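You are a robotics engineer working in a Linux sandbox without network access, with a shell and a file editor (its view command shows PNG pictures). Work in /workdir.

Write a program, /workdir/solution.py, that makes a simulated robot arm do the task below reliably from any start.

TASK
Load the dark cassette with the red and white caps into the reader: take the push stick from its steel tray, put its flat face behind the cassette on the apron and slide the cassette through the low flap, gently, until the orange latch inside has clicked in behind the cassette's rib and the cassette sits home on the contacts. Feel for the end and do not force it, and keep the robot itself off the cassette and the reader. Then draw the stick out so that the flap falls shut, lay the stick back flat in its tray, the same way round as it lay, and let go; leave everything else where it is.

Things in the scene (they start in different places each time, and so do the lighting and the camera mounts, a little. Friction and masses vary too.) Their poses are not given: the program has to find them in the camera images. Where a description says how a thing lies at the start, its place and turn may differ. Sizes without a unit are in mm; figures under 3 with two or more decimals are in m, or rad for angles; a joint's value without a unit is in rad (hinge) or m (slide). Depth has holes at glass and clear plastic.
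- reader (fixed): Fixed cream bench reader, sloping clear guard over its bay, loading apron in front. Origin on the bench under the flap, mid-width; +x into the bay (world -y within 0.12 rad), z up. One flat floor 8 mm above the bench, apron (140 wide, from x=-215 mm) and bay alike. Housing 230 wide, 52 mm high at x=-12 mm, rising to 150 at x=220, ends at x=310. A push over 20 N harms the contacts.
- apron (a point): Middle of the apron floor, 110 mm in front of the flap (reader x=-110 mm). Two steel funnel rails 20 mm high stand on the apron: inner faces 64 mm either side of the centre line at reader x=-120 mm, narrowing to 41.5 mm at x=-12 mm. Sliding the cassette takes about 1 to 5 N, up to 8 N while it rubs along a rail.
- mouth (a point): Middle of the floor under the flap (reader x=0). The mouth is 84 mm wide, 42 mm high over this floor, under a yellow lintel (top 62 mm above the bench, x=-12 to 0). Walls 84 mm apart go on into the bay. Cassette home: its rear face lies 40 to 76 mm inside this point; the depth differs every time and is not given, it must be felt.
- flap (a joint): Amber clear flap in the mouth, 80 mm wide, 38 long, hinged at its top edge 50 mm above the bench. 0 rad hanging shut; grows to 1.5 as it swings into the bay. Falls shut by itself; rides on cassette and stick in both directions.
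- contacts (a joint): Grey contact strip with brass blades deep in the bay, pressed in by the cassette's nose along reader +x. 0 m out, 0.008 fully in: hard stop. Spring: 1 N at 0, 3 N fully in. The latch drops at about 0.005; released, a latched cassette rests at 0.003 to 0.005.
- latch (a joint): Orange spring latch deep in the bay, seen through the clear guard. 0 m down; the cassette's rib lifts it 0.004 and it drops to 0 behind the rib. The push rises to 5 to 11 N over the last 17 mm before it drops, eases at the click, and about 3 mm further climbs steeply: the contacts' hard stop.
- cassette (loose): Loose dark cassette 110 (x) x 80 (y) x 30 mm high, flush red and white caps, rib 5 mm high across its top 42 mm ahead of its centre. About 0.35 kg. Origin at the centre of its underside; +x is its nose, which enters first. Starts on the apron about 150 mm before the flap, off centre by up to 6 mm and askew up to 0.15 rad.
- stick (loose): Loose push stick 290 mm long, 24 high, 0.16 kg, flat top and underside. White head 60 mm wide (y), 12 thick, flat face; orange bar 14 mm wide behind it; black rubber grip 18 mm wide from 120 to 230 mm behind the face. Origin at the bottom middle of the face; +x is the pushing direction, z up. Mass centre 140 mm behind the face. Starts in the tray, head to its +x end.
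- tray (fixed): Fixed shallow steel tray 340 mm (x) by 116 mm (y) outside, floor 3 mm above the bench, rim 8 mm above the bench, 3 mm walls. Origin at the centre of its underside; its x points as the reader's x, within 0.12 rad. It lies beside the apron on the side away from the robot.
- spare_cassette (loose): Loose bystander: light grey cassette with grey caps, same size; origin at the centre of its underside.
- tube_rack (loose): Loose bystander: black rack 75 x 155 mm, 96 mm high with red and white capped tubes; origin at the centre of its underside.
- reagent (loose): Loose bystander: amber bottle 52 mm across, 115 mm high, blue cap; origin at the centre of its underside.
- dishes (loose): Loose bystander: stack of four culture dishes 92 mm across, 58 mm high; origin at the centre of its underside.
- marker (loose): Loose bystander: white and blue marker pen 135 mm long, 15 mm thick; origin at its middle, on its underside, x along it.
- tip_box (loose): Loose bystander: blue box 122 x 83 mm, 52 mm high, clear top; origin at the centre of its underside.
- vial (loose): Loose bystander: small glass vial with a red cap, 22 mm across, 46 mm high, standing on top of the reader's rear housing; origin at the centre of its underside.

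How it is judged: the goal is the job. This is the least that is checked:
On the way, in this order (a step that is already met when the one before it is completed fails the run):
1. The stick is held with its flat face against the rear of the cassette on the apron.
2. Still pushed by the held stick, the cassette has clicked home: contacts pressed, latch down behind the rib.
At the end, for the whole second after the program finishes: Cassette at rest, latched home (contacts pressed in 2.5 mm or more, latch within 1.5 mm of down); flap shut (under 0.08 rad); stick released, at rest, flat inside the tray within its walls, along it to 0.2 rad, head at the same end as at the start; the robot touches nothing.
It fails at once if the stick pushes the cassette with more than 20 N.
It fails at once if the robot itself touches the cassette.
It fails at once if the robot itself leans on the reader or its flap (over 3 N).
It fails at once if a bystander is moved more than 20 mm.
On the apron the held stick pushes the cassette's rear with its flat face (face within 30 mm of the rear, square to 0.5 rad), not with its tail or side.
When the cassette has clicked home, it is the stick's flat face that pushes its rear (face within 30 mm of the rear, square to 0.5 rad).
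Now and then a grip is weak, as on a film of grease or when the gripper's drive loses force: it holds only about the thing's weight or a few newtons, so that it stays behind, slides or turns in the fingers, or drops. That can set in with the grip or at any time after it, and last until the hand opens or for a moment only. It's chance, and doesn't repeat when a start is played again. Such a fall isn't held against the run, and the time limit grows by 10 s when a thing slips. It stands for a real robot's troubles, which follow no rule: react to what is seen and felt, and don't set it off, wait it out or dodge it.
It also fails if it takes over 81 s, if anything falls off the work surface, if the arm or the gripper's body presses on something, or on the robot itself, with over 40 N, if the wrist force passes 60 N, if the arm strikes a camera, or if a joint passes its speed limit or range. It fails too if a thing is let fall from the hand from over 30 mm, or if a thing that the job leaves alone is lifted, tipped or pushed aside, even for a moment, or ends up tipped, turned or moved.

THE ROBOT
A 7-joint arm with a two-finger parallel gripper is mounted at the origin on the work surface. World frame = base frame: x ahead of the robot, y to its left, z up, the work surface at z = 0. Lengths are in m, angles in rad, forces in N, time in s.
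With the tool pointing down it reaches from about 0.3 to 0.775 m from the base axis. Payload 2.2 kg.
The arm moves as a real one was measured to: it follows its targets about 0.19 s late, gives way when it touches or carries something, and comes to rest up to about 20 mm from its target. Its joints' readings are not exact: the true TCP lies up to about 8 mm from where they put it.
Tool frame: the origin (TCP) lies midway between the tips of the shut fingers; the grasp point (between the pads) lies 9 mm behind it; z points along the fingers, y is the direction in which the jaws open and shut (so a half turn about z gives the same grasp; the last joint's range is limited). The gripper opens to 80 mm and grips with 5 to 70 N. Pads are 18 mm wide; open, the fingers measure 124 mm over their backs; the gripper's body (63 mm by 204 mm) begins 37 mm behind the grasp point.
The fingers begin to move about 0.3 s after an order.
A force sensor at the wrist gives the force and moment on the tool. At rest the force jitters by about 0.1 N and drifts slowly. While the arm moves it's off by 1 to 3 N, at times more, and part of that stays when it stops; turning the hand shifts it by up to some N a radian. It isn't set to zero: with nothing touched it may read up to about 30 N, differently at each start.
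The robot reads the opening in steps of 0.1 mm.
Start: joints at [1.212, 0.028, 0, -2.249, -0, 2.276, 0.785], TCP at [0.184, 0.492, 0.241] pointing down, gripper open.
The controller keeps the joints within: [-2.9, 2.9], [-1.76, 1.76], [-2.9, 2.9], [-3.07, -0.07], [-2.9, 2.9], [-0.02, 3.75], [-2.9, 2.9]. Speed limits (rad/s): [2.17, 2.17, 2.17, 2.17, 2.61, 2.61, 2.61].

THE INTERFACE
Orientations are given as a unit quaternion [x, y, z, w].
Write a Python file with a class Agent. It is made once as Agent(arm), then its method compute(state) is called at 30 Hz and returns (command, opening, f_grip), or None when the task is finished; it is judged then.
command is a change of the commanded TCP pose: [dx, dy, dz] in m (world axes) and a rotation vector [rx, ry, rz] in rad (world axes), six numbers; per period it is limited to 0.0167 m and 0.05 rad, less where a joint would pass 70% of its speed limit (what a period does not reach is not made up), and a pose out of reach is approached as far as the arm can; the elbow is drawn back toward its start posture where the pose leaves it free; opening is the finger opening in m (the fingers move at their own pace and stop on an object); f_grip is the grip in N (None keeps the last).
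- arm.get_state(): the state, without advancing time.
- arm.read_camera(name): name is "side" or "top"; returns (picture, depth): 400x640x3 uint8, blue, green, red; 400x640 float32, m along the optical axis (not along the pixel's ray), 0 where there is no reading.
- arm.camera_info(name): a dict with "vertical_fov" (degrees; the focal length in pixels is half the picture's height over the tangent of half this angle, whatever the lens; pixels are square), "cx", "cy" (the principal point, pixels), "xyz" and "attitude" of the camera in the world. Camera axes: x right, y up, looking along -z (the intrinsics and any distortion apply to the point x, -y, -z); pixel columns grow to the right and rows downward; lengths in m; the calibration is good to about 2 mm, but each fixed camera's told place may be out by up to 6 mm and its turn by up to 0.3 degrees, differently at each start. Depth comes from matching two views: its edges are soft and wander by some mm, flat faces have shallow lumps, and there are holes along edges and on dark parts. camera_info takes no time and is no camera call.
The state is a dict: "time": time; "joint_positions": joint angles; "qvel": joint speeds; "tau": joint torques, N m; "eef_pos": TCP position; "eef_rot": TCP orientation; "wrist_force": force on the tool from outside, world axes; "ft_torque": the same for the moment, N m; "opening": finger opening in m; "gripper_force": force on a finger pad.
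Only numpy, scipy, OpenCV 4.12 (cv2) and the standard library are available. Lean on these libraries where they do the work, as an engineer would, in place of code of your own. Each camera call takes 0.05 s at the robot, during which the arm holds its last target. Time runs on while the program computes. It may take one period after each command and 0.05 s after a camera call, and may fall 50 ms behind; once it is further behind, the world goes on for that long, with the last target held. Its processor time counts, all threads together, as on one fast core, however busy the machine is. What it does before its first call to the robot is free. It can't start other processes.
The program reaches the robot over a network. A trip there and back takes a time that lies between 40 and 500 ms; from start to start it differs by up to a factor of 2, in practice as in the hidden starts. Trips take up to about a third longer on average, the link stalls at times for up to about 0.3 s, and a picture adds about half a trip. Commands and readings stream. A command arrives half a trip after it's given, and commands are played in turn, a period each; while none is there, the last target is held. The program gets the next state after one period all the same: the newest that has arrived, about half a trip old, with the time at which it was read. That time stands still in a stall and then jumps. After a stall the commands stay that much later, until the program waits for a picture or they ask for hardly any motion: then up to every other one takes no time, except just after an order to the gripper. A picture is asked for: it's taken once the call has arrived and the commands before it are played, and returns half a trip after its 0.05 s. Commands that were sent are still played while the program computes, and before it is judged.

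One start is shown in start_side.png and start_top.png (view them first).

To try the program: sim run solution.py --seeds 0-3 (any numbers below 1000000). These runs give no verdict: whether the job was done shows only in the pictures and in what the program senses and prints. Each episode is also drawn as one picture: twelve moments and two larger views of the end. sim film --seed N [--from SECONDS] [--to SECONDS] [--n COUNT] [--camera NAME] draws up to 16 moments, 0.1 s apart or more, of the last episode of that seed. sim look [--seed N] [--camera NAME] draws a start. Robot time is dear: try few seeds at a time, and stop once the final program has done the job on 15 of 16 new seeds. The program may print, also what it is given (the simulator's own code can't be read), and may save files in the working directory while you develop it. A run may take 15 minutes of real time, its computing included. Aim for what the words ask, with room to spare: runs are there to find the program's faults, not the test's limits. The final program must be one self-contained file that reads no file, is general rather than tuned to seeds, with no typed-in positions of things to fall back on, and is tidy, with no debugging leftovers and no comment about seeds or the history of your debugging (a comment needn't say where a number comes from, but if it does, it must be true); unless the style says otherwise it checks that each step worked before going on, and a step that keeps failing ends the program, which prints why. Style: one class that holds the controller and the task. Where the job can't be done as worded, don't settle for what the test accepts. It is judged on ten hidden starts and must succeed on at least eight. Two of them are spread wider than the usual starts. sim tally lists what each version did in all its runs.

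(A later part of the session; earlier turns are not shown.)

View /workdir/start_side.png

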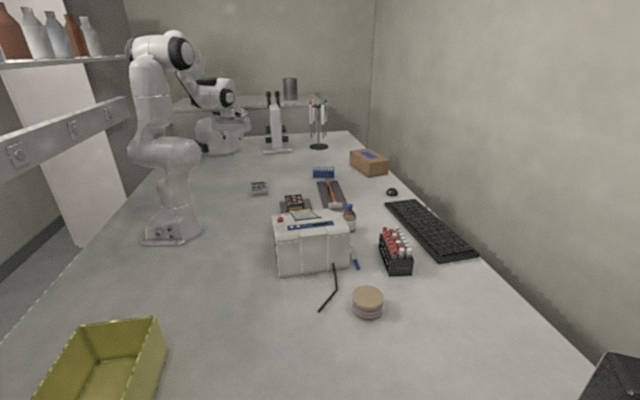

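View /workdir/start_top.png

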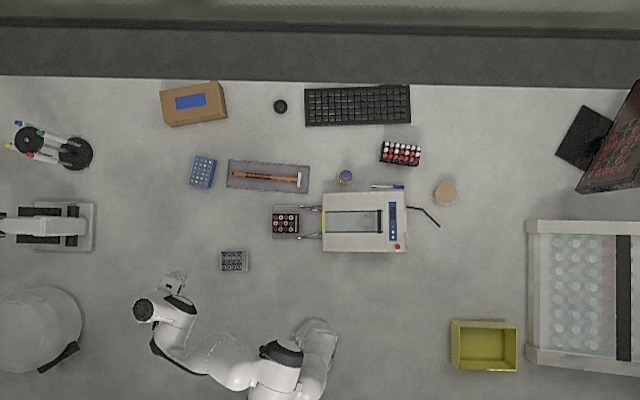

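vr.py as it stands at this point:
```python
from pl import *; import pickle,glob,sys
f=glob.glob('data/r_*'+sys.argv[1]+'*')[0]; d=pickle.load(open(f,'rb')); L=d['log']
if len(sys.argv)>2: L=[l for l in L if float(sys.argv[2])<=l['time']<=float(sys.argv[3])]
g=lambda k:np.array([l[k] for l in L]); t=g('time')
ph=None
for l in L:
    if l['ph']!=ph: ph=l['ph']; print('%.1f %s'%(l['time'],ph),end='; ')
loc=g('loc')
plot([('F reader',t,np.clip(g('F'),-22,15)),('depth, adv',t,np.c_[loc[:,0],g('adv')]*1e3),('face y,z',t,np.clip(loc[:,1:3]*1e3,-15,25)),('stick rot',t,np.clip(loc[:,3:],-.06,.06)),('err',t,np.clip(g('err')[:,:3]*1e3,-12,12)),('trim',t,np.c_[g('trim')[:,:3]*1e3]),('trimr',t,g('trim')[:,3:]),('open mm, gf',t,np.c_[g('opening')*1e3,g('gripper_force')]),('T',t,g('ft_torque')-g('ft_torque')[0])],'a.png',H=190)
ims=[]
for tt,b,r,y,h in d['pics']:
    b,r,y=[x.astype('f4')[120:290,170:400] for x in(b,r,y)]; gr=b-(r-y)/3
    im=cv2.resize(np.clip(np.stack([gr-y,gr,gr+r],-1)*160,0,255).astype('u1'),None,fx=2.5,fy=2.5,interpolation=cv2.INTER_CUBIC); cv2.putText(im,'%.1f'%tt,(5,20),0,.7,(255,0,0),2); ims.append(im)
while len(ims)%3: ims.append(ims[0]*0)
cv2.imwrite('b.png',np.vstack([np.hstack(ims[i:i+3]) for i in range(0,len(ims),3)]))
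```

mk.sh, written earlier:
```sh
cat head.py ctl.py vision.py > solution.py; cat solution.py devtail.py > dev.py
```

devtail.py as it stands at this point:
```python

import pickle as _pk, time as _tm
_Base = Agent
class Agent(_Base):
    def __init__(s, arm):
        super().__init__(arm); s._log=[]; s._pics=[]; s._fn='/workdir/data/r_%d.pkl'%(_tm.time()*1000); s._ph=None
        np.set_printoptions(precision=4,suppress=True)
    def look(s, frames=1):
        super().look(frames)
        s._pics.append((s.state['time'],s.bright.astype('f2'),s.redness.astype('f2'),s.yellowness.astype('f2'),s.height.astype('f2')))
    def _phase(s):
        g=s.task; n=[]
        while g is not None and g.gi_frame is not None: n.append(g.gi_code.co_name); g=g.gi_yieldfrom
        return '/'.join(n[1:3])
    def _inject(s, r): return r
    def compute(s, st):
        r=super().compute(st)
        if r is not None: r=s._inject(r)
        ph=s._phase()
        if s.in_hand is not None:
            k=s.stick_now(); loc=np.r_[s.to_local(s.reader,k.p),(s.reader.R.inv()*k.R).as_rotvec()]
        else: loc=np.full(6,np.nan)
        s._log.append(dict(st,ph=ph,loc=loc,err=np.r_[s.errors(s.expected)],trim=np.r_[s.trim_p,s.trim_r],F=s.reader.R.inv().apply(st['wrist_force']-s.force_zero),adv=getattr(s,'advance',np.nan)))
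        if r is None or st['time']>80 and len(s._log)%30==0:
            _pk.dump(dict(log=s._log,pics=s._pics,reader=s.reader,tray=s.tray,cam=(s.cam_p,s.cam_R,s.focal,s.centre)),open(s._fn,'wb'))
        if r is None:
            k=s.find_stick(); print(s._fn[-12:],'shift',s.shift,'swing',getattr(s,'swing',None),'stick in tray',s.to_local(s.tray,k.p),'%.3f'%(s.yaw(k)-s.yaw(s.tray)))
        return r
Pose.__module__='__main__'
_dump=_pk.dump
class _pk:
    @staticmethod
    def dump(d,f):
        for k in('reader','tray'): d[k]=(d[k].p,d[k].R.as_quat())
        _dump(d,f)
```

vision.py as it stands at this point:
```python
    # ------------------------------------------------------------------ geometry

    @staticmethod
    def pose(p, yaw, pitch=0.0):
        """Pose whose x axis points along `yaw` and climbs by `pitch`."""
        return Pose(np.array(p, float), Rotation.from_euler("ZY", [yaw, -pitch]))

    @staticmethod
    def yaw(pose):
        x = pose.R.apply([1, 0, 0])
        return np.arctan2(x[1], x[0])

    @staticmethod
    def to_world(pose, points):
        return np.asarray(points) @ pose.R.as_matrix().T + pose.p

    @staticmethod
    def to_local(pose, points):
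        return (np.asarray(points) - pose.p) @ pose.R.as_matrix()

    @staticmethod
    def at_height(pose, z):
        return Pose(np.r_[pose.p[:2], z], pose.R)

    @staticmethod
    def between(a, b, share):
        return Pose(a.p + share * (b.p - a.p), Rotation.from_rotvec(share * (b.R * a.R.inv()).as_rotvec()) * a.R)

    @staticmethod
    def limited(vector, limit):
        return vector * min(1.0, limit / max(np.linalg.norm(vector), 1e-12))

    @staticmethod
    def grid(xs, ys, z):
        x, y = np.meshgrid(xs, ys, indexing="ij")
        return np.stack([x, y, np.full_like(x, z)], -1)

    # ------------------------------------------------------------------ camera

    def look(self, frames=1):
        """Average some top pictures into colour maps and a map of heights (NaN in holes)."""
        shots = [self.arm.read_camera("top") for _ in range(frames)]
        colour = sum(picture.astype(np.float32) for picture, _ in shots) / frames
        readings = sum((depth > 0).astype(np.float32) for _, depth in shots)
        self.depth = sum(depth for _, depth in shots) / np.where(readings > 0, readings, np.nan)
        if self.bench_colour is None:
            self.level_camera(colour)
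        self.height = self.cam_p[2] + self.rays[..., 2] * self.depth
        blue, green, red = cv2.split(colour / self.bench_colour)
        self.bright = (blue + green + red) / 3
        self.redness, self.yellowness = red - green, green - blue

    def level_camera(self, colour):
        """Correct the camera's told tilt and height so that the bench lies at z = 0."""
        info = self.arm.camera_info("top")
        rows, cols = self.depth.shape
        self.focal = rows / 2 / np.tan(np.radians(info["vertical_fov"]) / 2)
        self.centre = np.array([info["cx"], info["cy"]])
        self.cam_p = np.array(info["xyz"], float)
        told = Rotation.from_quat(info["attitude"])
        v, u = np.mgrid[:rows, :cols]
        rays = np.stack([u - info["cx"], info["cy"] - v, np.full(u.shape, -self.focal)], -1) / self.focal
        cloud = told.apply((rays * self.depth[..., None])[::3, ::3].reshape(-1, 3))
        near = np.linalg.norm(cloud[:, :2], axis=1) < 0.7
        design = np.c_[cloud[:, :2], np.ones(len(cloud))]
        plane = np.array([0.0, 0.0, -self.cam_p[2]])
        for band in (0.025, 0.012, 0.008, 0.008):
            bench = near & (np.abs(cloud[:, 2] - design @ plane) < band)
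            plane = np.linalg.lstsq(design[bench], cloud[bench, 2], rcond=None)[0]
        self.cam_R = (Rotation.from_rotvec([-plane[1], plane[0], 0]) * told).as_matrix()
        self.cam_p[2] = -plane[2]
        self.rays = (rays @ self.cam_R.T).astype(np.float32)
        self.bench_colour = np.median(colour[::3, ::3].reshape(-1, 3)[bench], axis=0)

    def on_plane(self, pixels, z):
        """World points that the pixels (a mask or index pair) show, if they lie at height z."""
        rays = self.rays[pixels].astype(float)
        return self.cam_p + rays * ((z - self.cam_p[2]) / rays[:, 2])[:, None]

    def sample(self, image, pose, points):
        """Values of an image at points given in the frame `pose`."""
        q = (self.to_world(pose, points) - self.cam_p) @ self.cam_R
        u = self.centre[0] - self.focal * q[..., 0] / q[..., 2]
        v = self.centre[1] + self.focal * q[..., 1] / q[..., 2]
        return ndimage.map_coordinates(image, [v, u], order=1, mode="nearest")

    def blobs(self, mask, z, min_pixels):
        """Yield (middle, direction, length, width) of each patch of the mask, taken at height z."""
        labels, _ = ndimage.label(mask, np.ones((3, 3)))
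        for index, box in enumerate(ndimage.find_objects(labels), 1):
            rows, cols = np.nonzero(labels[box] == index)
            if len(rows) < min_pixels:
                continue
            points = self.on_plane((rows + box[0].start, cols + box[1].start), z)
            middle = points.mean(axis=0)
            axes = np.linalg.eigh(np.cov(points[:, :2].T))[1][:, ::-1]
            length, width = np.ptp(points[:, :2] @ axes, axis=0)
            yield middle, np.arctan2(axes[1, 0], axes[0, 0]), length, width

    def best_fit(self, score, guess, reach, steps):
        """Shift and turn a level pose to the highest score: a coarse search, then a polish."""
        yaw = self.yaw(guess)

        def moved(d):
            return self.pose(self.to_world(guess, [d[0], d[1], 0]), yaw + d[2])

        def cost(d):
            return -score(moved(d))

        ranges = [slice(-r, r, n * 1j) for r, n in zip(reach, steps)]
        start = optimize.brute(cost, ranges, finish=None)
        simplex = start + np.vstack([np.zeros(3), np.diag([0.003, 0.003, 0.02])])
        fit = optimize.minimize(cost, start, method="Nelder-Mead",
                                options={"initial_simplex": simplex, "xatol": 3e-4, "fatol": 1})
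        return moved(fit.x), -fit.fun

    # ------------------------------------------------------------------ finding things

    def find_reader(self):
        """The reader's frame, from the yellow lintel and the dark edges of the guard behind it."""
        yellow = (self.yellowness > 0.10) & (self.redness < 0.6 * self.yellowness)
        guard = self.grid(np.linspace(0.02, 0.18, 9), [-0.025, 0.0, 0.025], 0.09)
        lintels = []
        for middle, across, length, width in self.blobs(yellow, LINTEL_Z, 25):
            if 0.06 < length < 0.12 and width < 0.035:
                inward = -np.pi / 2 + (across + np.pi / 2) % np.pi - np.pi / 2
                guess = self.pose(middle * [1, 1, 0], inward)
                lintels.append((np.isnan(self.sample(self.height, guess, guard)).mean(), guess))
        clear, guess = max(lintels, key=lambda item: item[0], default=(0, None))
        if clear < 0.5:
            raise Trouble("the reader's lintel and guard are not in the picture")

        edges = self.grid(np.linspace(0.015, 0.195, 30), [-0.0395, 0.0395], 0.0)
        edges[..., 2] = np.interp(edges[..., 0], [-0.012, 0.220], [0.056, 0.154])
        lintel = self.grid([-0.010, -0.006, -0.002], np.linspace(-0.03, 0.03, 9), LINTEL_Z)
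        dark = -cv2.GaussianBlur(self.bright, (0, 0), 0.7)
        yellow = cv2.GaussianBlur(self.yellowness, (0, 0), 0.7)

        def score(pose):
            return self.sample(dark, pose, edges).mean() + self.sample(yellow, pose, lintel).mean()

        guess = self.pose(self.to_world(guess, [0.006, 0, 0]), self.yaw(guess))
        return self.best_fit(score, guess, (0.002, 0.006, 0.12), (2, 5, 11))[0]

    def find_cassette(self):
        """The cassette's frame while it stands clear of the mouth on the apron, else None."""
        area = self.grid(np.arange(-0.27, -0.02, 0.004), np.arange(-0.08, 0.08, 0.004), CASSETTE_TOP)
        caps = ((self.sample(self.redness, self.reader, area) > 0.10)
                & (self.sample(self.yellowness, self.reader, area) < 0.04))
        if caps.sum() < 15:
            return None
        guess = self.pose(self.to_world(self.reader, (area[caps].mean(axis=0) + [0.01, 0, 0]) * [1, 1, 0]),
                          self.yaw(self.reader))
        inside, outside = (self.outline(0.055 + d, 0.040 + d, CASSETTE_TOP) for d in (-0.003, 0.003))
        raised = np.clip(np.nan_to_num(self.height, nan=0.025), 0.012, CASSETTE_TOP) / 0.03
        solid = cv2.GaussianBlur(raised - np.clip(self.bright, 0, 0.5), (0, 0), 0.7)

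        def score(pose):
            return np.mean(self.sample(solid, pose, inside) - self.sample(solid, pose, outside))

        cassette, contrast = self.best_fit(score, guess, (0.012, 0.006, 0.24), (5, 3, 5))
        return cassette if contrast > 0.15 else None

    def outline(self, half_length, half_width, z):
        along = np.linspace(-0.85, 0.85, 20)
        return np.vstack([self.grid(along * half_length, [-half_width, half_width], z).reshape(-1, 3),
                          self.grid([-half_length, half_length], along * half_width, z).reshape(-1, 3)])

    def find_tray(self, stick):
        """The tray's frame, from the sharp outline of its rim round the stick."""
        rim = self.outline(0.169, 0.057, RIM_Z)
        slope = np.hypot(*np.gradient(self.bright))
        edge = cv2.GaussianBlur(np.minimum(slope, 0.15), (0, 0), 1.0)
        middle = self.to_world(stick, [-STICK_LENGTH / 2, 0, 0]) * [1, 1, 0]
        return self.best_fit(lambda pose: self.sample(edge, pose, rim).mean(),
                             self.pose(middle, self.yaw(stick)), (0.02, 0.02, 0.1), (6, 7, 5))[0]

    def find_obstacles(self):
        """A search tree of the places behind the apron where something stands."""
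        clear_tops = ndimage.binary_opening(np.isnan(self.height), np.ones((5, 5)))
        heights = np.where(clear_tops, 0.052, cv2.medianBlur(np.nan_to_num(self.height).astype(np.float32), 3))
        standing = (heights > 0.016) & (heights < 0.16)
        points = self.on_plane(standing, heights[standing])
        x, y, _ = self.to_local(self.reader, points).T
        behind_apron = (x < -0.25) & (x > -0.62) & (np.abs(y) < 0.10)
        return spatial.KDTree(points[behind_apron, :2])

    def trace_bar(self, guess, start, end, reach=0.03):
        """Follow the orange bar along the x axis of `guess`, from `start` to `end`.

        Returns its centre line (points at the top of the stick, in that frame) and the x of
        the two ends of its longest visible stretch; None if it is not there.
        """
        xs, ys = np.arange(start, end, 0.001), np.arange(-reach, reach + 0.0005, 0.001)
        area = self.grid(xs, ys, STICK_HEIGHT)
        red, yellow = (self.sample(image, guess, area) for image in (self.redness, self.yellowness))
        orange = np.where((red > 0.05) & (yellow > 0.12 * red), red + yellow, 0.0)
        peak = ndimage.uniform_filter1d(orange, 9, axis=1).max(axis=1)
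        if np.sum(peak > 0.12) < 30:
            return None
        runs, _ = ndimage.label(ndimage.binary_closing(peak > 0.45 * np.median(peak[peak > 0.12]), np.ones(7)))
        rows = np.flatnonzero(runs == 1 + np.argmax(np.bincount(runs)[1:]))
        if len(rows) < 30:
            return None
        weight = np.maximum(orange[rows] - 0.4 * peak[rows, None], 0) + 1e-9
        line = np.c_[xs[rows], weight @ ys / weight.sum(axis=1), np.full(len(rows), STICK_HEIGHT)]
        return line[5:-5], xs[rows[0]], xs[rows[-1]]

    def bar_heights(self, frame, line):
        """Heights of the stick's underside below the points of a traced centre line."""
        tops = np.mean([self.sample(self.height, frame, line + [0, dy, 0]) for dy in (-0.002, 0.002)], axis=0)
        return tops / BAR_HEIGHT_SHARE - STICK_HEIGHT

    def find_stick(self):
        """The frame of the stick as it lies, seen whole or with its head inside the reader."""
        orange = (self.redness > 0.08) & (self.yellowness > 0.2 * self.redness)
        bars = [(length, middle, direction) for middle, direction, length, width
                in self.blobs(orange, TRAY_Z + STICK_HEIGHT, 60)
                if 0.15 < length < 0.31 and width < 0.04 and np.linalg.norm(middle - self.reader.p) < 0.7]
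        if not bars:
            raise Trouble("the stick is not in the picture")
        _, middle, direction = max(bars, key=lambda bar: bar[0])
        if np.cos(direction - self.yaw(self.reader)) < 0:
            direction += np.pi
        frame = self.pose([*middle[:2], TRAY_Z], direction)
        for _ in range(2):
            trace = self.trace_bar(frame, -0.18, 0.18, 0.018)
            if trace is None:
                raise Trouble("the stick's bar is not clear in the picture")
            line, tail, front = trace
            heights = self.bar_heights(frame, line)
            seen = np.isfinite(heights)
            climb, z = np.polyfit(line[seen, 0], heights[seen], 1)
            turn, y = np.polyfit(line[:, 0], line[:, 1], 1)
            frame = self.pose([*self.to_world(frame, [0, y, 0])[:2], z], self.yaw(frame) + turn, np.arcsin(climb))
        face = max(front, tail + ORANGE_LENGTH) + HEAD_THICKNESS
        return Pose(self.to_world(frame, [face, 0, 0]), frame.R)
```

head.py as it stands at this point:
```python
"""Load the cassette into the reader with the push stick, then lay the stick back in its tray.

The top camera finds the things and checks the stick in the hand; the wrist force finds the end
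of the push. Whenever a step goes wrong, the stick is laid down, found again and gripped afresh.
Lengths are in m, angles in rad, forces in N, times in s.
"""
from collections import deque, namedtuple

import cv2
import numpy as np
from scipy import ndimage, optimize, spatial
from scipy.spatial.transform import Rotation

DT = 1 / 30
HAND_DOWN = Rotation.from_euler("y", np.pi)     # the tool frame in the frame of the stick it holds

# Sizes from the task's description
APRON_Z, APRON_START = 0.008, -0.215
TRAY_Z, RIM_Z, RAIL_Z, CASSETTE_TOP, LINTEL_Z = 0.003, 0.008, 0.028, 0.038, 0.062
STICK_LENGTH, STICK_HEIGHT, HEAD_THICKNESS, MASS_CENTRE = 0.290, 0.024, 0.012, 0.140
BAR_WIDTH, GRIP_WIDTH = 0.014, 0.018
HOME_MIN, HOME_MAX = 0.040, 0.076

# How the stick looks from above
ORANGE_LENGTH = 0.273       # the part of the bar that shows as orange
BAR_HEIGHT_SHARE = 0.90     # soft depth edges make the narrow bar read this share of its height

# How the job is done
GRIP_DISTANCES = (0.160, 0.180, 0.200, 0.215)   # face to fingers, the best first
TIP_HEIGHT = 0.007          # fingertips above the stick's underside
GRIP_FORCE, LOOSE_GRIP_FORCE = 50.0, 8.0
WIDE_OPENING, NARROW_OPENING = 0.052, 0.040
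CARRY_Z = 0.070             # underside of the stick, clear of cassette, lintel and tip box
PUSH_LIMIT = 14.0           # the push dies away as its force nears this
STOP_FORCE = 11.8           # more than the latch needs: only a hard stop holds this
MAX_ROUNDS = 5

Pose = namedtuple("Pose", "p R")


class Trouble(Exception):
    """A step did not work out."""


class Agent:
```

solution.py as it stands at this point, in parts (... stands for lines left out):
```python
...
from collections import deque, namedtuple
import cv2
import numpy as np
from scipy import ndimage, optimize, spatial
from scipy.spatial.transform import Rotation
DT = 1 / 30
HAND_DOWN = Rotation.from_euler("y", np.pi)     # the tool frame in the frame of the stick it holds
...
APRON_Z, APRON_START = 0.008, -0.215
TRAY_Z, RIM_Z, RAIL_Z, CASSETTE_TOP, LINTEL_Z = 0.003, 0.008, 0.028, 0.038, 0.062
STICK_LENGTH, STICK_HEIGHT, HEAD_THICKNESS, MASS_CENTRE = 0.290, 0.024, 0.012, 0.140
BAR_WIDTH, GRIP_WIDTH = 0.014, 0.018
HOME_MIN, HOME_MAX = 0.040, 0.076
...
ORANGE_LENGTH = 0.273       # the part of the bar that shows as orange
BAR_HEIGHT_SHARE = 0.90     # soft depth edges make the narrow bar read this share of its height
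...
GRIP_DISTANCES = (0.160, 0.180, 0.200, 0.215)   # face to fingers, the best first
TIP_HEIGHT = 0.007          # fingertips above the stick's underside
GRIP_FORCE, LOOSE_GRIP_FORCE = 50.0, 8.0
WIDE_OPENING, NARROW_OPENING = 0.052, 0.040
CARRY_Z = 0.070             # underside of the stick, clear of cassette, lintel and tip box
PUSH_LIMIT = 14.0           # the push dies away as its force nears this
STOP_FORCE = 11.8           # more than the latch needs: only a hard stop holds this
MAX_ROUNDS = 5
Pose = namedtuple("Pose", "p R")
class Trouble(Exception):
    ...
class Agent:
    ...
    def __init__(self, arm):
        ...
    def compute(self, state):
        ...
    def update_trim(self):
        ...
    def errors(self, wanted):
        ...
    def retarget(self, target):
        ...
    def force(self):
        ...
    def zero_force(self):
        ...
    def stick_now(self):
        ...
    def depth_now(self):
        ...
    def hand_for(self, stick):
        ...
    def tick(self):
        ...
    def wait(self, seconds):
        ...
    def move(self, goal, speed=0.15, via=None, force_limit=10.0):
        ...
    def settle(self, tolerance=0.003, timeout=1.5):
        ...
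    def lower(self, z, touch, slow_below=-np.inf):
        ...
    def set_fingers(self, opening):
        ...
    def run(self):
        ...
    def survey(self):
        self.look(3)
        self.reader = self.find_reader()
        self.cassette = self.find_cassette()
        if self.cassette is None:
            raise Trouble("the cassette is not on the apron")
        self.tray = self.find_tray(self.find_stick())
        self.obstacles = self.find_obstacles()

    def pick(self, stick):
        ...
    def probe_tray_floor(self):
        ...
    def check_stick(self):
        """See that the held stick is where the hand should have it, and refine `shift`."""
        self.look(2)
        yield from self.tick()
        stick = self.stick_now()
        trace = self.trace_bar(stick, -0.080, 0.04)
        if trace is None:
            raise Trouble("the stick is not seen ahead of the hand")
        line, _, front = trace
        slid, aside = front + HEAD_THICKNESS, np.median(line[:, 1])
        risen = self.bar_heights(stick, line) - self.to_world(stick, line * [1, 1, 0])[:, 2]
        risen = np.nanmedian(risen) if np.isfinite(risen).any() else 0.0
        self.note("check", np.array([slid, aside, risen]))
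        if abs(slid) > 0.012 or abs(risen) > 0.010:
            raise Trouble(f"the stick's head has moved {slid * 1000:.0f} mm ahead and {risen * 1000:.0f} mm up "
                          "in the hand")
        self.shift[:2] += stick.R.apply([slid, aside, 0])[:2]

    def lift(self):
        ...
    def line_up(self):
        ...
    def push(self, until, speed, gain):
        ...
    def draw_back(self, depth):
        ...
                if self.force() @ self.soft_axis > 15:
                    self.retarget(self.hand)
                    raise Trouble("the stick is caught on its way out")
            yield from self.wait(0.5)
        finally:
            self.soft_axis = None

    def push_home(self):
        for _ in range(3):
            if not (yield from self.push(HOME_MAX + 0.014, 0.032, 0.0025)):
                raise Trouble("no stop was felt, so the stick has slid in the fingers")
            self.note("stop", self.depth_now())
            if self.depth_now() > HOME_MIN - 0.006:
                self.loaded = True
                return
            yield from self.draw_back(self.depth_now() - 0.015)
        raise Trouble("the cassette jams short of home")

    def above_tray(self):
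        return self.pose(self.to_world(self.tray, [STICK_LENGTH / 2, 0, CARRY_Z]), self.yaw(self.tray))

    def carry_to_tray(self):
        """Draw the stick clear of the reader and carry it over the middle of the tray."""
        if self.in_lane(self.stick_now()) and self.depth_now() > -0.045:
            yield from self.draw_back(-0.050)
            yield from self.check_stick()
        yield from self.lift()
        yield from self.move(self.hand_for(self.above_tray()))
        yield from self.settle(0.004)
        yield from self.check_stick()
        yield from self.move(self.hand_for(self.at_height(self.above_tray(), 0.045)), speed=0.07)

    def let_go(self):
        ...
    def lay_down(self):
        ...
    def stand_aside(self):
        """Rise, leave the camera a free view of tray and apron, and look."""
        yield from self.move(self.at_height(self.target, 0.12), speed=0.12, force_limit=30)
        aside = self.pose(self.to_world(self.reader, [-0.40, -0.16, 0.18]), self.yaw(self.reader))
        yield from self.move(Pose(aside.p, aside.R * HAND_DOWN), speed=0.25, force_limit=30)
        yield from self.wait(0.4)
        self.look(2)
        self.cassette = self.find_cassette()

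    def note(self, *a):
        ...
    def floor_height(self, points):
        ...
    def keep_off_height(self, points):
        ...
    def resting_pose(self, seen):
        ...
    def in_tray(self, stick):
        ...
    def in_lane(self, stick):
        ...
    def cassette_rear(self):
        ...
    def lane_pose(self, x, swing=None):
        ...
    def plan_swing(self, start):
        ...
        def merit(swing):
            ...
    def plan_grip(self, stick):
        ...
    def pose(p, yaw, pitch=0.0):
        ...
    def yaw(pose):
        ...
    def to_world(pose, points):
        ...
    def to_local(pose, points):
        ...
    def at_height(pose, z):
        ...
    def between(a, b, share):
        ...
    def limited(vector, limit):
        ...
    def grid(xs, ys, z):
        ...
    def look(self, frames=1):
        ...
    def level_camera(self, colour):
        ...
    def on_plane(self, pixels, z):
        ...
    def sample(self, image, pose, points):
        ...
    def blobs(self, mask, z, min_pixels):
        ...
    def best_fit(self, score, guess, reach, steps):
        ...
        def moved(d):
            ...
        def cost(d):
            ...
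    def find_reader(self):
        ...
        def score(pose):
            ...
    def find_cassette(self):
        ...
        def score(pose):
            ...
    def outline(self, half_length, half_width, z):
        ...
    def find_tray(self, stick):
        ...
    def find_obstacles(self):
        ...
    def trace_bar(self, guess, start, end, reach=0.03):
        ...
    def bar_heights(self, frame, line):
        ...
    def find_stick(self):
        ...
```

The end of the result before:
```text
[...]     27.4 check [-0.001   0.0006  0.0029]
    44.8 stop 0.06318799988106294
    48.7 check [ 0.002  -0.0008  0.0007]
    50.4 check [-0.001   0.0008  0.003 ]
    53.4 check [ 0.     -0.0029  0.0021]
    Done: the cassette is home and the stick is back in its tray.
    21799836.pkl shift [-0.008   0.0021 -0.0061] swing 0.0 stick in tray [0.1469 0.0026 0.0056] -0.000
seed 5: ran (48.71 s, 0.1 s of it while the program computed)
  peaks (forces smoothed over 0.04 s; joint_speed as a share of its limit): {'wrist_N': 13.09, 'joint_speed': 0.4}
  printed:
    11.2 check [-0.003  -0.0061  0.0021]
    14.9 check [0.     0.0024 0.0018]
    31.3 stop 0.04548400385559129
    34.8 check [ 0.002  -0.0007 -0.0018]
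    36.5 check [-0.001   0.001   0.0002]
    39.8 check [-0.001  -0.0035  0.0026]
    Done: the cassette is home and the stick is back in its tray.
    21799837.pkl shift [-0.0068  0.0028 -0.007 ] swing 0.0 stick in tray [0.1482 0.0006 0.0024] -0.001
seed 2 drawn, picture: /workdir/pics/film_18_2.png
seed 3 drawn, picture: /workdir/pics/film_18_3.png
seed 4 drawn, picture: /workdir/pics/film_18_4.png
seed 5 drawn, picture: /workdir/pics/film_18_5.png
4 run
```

```bash
cd /workdir; sed -i "s|s._fn='/workdir/data/r_%d.pkl'%(_tm.time()\*1000)|s._fn='/workdir/data/r_%08d.pkl'%(_tm.time_ns()//100%10**8)|" devtail.py; ls data; python3 vr.py 21799837; cat > vb.py <<'E'
import pickle,glob,sys
exec(open('solution.py').read())
out=[]
for f in sorted(glob.glob('data/r_*')):
    d=pickle.load(open(f,'rb')); a=Agent(None); a.cam_p,a.cam_R,a.focal,a.centre=d['cam']; rd=Pose(d['reader'][0],Rotation.from_quat(d['reader'][1]))
    stop=np.nanmax([l['loc'][0] for l in d['log']])
    G=a.grid(np.arange(-.02,.23,.0005),np.arange(.045,-.045,-.0005),.038).transpose(1,0,2); row=[]
    for p in d['pics'][0],d['pics'][-1]:
        b,r=[a.sample(p[i].astype('f4'),rd,G) for i in (1,2)]
        for im in np.clip((b-.4)*400,0,255),np.clip(r*1500+40,0,255):
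            im=np.dstack([im]*3).astype('u1'); x=int((stop+.02)*2000); im[:20,x]=(0,0,255); im[:20,x+220]=(0,0,255); row.append(im)
    out.append(np.hstack(row))
cv2.imwrite('b.png',np.vstack(out))
E
python3 vb.py
```

View /workdir/a.png

View /workdir/b.png

```text
c_1799221157530.pkl
c_1799221157702.pkl
c_1799221177367.pkl
c_1799221177388.pkl
c_1799221177395.pkl
c_1799221177411.pkl
c_1799221183143.pkl
c_1799221183148.pkl
c_1799221183153.pkl
c_1799221183163.pkl
i_1799221306220.pkl
i_1799221306230.pkl
r_1799221597278.pkl
r_1799221597280.pkl
r_1799221799836.pkl
r_1799221799837.pkl
0.0 pick/move; 3.9 pick/settle; 4.6 pick/probe_tray_floor; 6.3 pick/move; 6.7 pick/settle; 8.2 pick/set_fingers; 9.3 line_up/lift; 11.2 line_up/move; 13.4 line_up/settle; 14.3 line_up/check_stick; 14.9 line_up/move; 15.3 line_up/lower; 17.3 line_up/move; 17.7 line_up/settle; 18.2 push_home/push; 31.3 carry_to_tray/draw_back; 34.2 carry_to_tray/check_stick; 34.8 carry_to_tray/lift; 36.5 carry_to_tray/move; 37.9 carry_to_tray/settle; 39.0 carry_to_tray/check_stick; 39.8 carry_to_tray/move; 40.2 let_go/wait; 40.7 let_go/lay_down; 43.0 let_go/set_fingers; 43.9 stand_aside/move; 46.4 stand_aside/wait; 46.8 ;
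```

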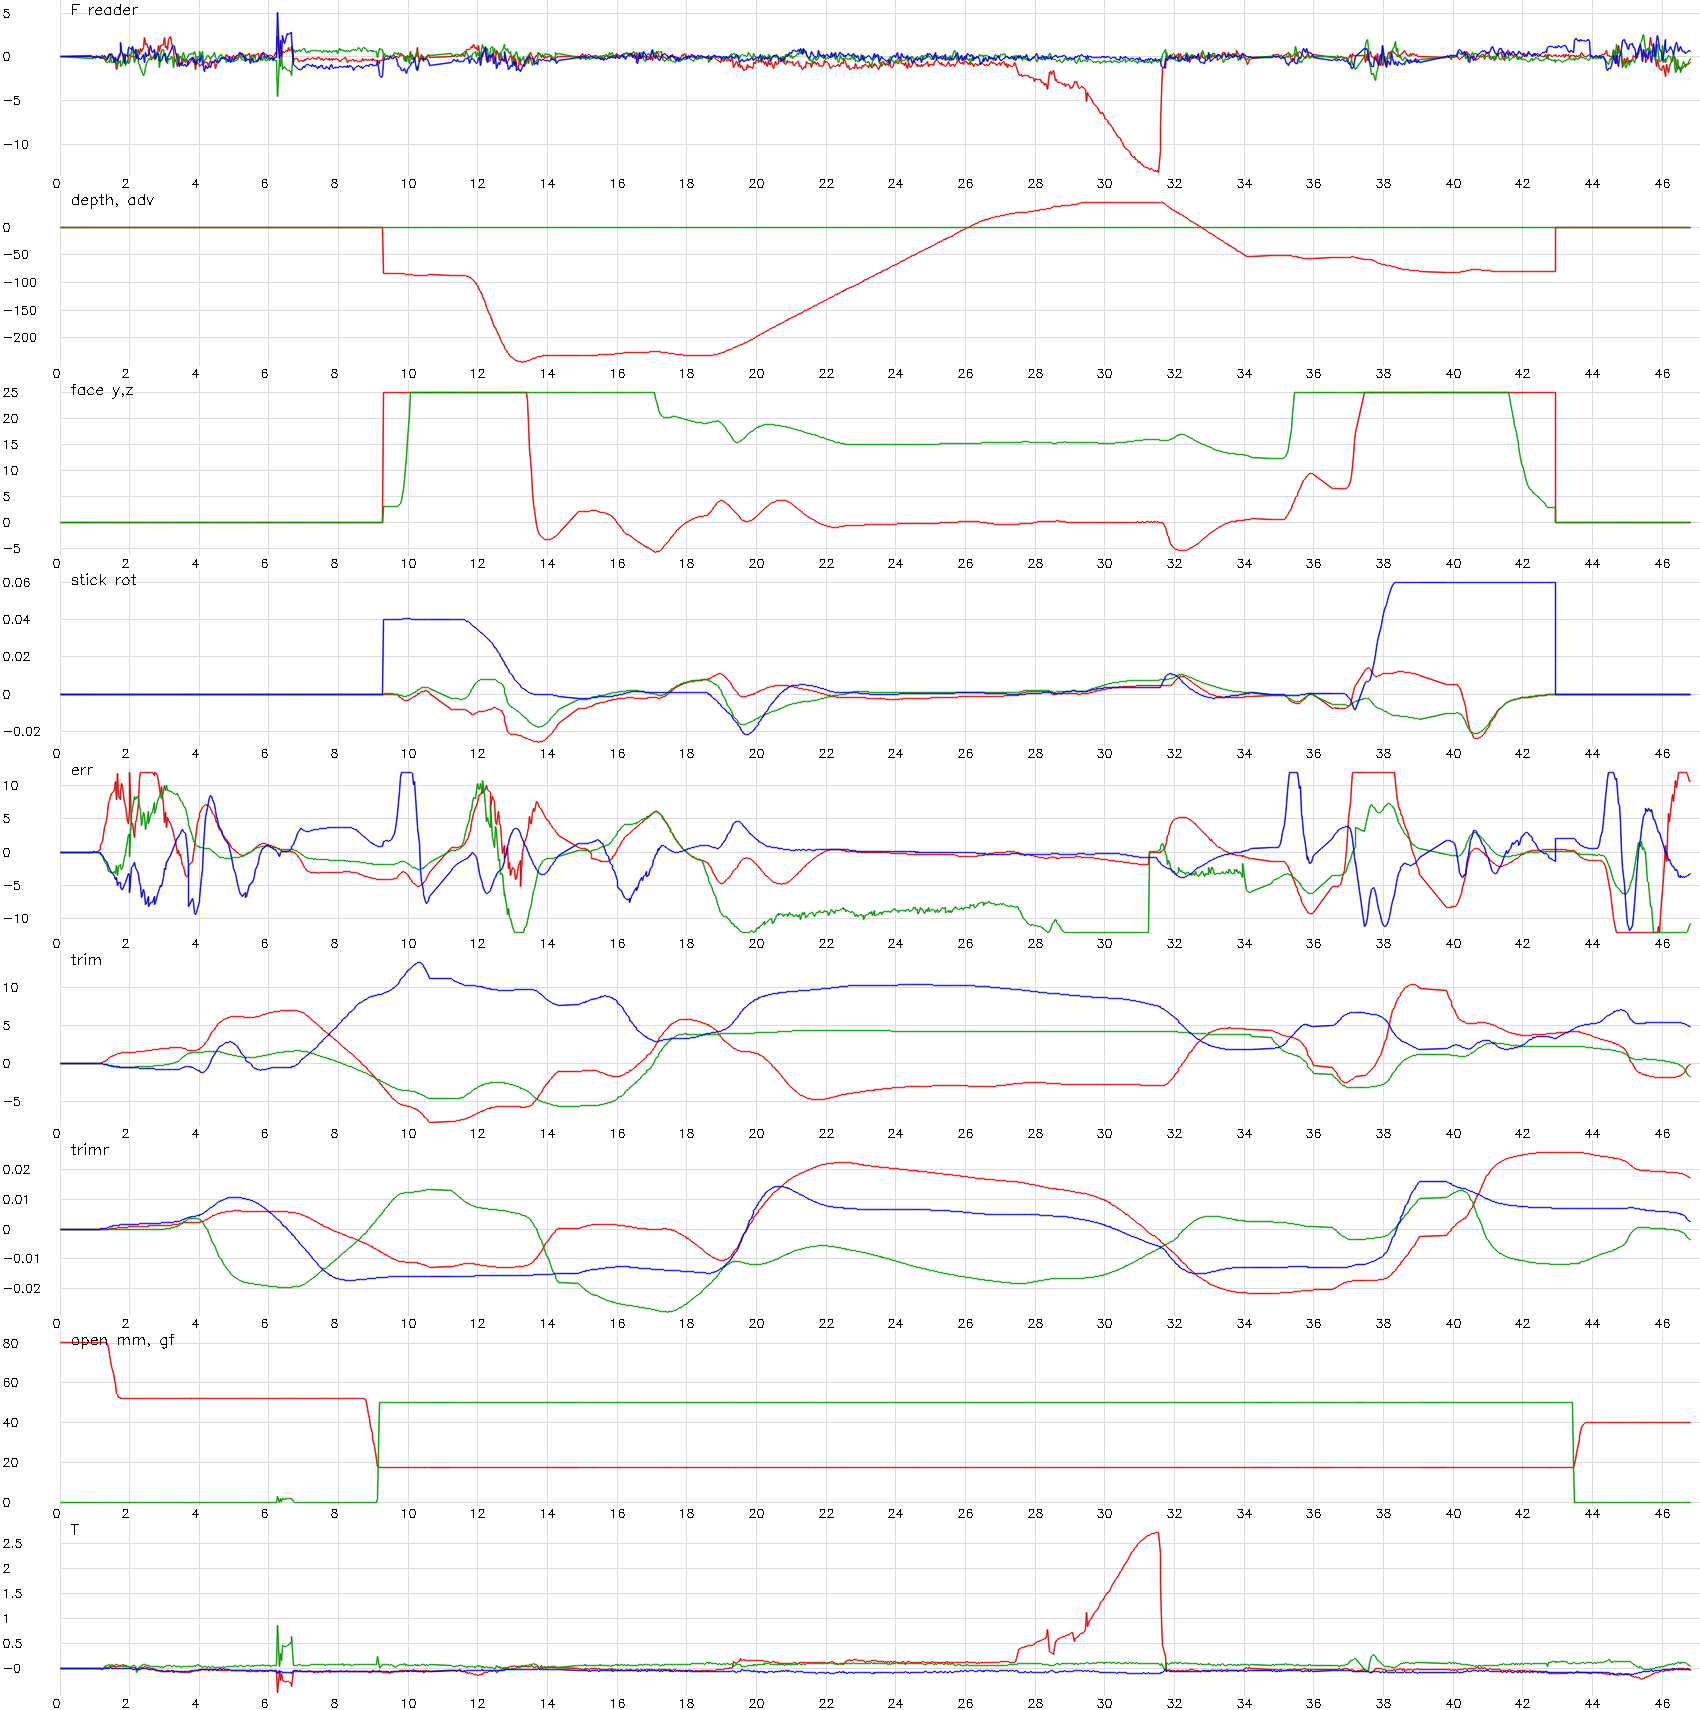

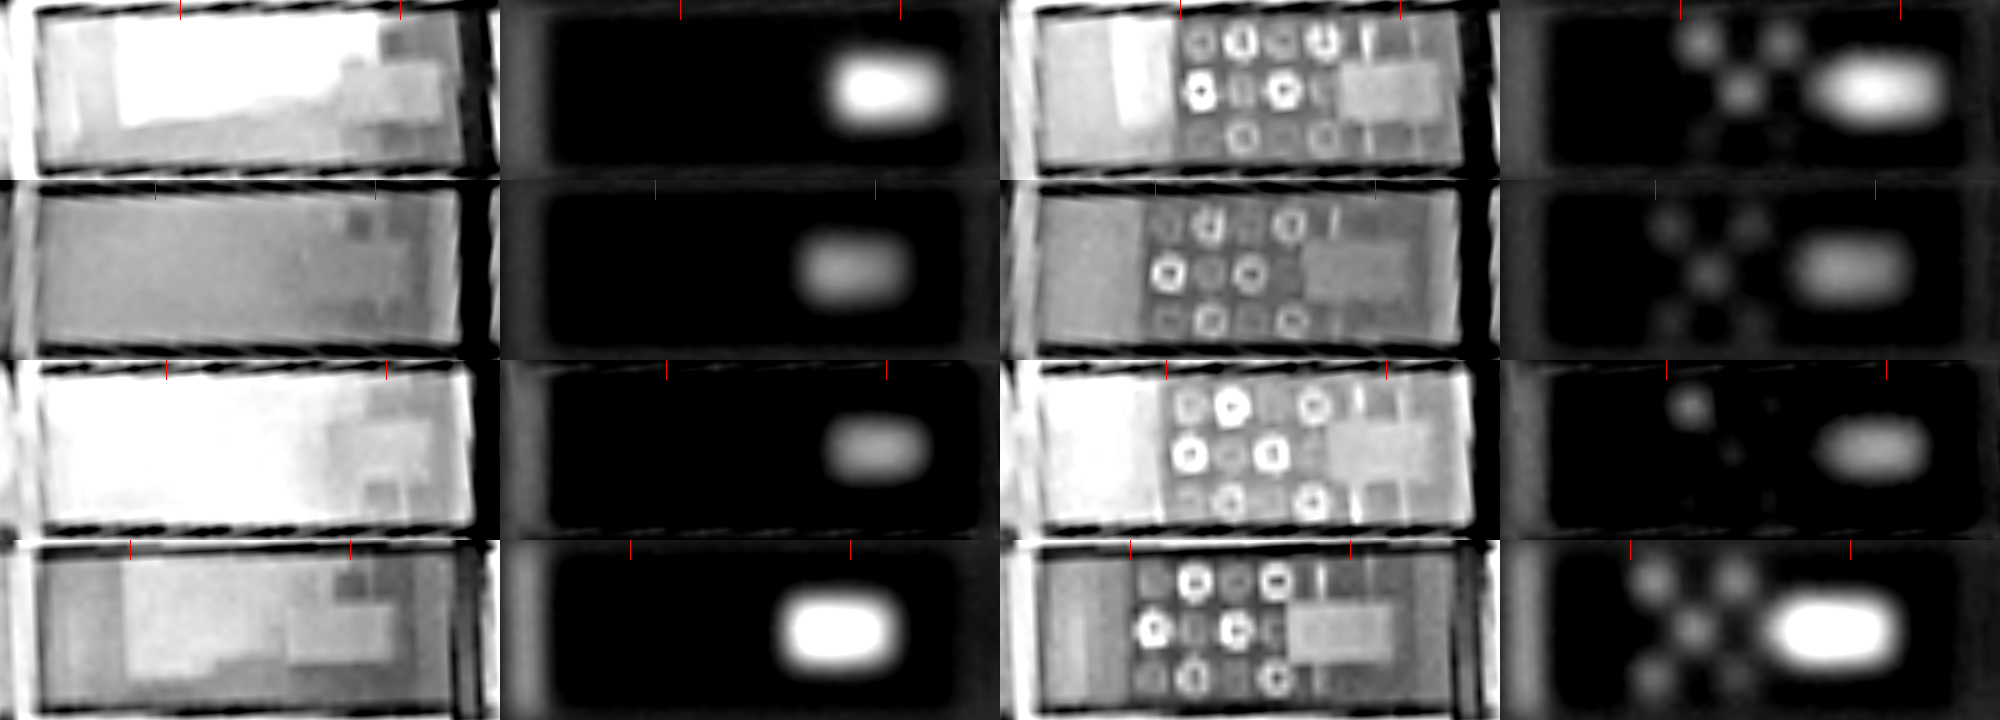

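```bash
cd /workdir; python3 - <<'E'
s=open('vision.py').read()
s=s.replace('''    def find_obstacles(''','''    def find_latch(self):
        """Reader x of the middle of the orange latch, seen through the guard of the empty bay."""
        xs = np.arange(0.09, 0.225, 0.001)
        red = self.sample(self.redness, self.reader, self.grid(xs, [-0.006, 0, 0.006], 0.045)).mean(axis=1)
        weight = np.maximum(red - (red.max() + red.min()) / 2, 0)
        return weight @ xs / weight.sum()

    def cap_pattern(self, pose, xs, ys):
        return self.sample(self.bright, pose, self.grid(xs, ys, CASSETTE_TOP)).astype(np.float32)

    def cassette_is_home(self):
        """Whether the cassette's caps show through the guard where the latch would hold them."""
        rear = self.latch_x - LATCH_TO_REAR
        bay = self.cap_pattern(self.reader, rear + 0.055 + np.arange(-0.058, 0.022, 0.001), np.arange(-0.035, 0.035, 0.001))
        m = cv2.matchTemplate(bay, self.caps, cv2.TM_CCOEFF_NORMED)
        self.note("bay", m.max(), np.unravel_index(m.argmax(), m.shape)[0] - 8, rear)
        return m.max() > 0.45

    def find_obstacles(''')
open('vision.py','w').write(s)
h=open('head.py').read()
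h=h.replace("# How the stick looks from above","# How things look from above").replace("\n\n# How the job","\nLATCH_TO_REAR = 0.106       # middle of the latch to the rear of a latched cassette\n\n# How the job")
open('head.py','w').write(h)
c=open('ctl.py').read()
c=c.replace("""        self.tray = self.find_tray(""","""        self.caps = self.cap_pattern(self.cassette, np.arange(-0.050, 0.015, 0.001), np.arange(-0.030, 0.030, 0.001))
        self.latch_x = self.find_latch()
        self.tray = self.find_tray(""")
a=c.index("    def push_home"); b=c.index("    def above_tray")
c=c[:a]+'''    def push_home(self):
        """Push until the contacts' hard stop is felt, draw the stick out, and see that it held."""
        for _ in range(3):
            if not (yield from self.push(HOME_MAX + 0.014, 0.032, 0.0025)):
                raise Trouble("no stop was felt, so the stick has slid in the fingers")
            stop = self.depth_now()
            self.loaded = stop > HOME_MIN - 0.006
            print(f"Felt a stop with the stick's face {stop * 1000:.0f} mm beyond the mouth.")
            if self.loaded:
                yield from self.draw_back(CLEAR_OF_MOUTH)
                yield from self.check_stick()
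                self.loaded = self.cassette_is_home()
                if self.loaded:
                    return
            else:
                yield from self.draw_back(stop - 0.015)
        raise Trouble("the cassette does not go home")

'''+c[b:]
c=c.replace("""self.depth_now() > -0.045:
            yield from self.draw_back(-0.050)""","""self.depth_now() > CLEAR_OF_MOUTH + 0.015:
            yield from self.draw_back(CLEAR_OF_MOUTH)""")
c=c.replace("""        self.look(2)
        self.cassette = self.find_cassette()
""","""        self.look(2)
        self.cassette = self.find_cassette()
        self.loaded = self.loaded and self.cassette_is_home()
""")
open('ctl.py','w').write(c)
h=open('head.py').read().replace("PUSH_LIMIT =","CLEAR_OF_MOUTH = -0.050     # depth of the face at which the stick may be lifted\nPUSH_LIMIT =");open('head.py','w').write(h)
E
cat > inj.py <<'E'
_B2=Agent
class Agent(_B2):
    """Development only: loosens the fingers at a chosen moment."""
    def __init__(s,arm):
        super().__init__(arm); s._on=False; s._done=False; s._n=0; s._c=0
        import os
        for i,m in enumerate(MODES):
            try: os.close(os.open('/workdir/data/lock%d'%i,os.O_CREAT|os.O_EXCL)); s._m=m; break
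            except FileExistsError: pass
        print('INJECT',s._m)
    def _inject(s,r):
        cond,op,gf,ticks=s._m
        if not s._done and not s._on and s.in_hand is not None and s.held_opening>0:
            x,y,z=s.to_local(s.reader,s.stick_now().p); ph=s._phase()
            if eval(cond): s._on=True; print('inject at %.1f'%s.state['time'],ph,x,y,z)
        if s._on:
            s._n+=1
            if r[1]>0.03 or s._n>ticks: s._on=False; s._done=True
            else: return r[0],op,gf
        return r
E
cat > mki.sh <<'E'
sh mk.sh; rm -f data/lock*; (cat dev.py; echo "MODES=$1"; cat inj.py) > devi.py
E
sh mki.sh "[('y<.11 and ph==\"line_up/move\"',.0195,5,15),('x>-.12 and \"push\" in ph',.0183,5,999),('x>.03',.0183,5,999),('y>.06 and \"carry\" in ph',.0195,5,15)]"; sim run devi.py --seeds 6-9
```

```text
seed 6: ran (64.65 s, 0.1 s of it while the program computed)
  peaks (forces smoothed over 0.04 s; joint_speed as a share of its limit): {'wrist_N': 13.5, 'joint_speed': 0.44}
  printed:
    INJECT ('y>.06 and "carry" in ph', 0.0195, 5, 15)
    12.0 check [-0.002  -0.0091 -0.0109]
    At 12.0 s, the stick's head has moved -2 mm ahead and -11 mm up in the hand.
    29.0 check [-0.001  -0.0088 -0.0057]
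    32.3 check [ 0.003  -0.001  -0.0079]
    Felt a stop with the stick's face 77 mm beyond the mouth.
    55.4 check [0.     0.0003 0.0011]
    55.4 bay 0.85363364 6 0.06756933886829523
    57.1 check [-0.001   0.0016  0.0041]
    inject at 57.9 carry_to_tray/move -0.07040042073666009 0.06192365754149282 0.08082084053531953
    At 58.9 s, the stick slipped in the fingers.
    62.9 bay 0.8648835 6 0.06756933886829523
    Done: the cassette is home and the stick is back in its tray.
    83909842.pkl shift [-0.008  -0.0015 -0.01  ] swing 0.0 stick in tray [ 0.1514 -0.0249  0.0021] 0.031
seed 7: ran (56.13 s, 0.09 s of it while the program computed)
  peaks (forces smoothed over 0.04 s; joint_speed as a share of its limit): {'wrist_N': 12.98, 'joint_speed': 0.44}
  printed:
    INJECT ('y<.11 and ph=="line_up/move"', 0.0195, 5, 15)
    11.3 check [-0.001  -0.0094 -0.0039]
    inject at 13.0 line_up/move -0.2213340122235204 0.10591587528101676 0.06821356024068365
    At 14.2 s, the stick slipped in the fingers.
    Felt a stop with the stick's face 57 mm beyond the mouth.
    42.8 check [-0.002  -0.0013  0.0002]
    42.8 bay 0.8465698 1 0.05001698455029997
    44.6 check [-0.001   0.0021 -0.0068]
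    47.5 check [-0.001  -0.0034 -0.0043]
    54.4 bay 0.8662113 1 0.05001698455029997
    Done: the cassette is home and the stick is back in its tray.
    82746316.pkl shift [-0.0117  0.0051 -0.0061] swing 0.0 stick in tray [0.1451 0.0023 0.0004] 0.006
seed 8: stopped at 91.01 s: out of time (91.01 s, 0.67 s of it while the program computed)
  peaks (forces smoothed over 0.04 s; joint_speed as a share of its limit): {'wrist_N': 13.26, 'joint_speed': 0.42}
  printed:
    INJECT ('x>.03', 0.0183, 5, 999)
    11.5 check [-0.002  -0.0029 -0.0063]
    14.8 check [ 0.001   0.0004 -0.0227]
    At 14.8 s, the stick's head has moved 1 mm ahead and -23 mm up in the hand.
    At 28.4 s, the stick slipped in the fingers.
    inject at 49.5 push_home/push 0.0304035665647759 -0.0003420816496342496 0.015135363263302004
    At 54.6 s, no stop was felt, so the stick has slid in the fingers.
    Felt a stop with the stick's face 78 mm beyond the mouth.
    80.1 check [-0.004   0.0004  0.0012]
    80.1 bay 0.8522263 3 0.06598940276087085
    81.8 check [-0.001   0.0007  0.0013]
    84.8 check [-0.001  -0.0024 -0.0095]
seed 9: ran (74.16 s, 0.09 s of it while the program computed)
  peaks (forces smoothed over 0.04 s; joint_speed as a share of its limit): {'wrist_N': 13.16, 'joint_speed': 0.5}
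  printed:
    INJECT ('x>-.12 and "push" in ph', 0.0183, 5, 999)
    11.2 check [-0.002   0.0002  0.0019]
    15.2 check [0.001  0.0007 0.0038]
    inject at 22.6 push_home/push -0.11979144503172065 -0.0007789146784431733 0.015462819920947418
    At 33.1 s, no stop was felt, so the stick has slid in the fingers.
    Felt a stop with the stick's face 69 mm beyond the mouth.
    60.8 check [-0.001  -0.0002  0.0042]
    60.8 bay 0.90019673 1 0.06315207511628258
    62.6 check [-0.001   0.0013  0.0012]
    65.5 check [ 0.     -0.0034 -0.0055]
    72.2 bay 0.8956381 1 0.06315207511628258
    Done: the cassette is home and the stick is back in its tray.
    83531360.pkl shift [-0.0018  0.0027 -0.0067] swing 0.0 stick in tray [0.1466 0.0028 0.002 ] -0.001
seed 6 drawn, picture: /workdir/pics/film_22_6.png
seed 7 drawn, picture: /workdir/pics/film_22_7.png
seed 8 drawn, picture: /workdir/pics/film_22_8.png
seed 9 drawn, picture: /workdir/pics/film_22_9.png
4 run
```

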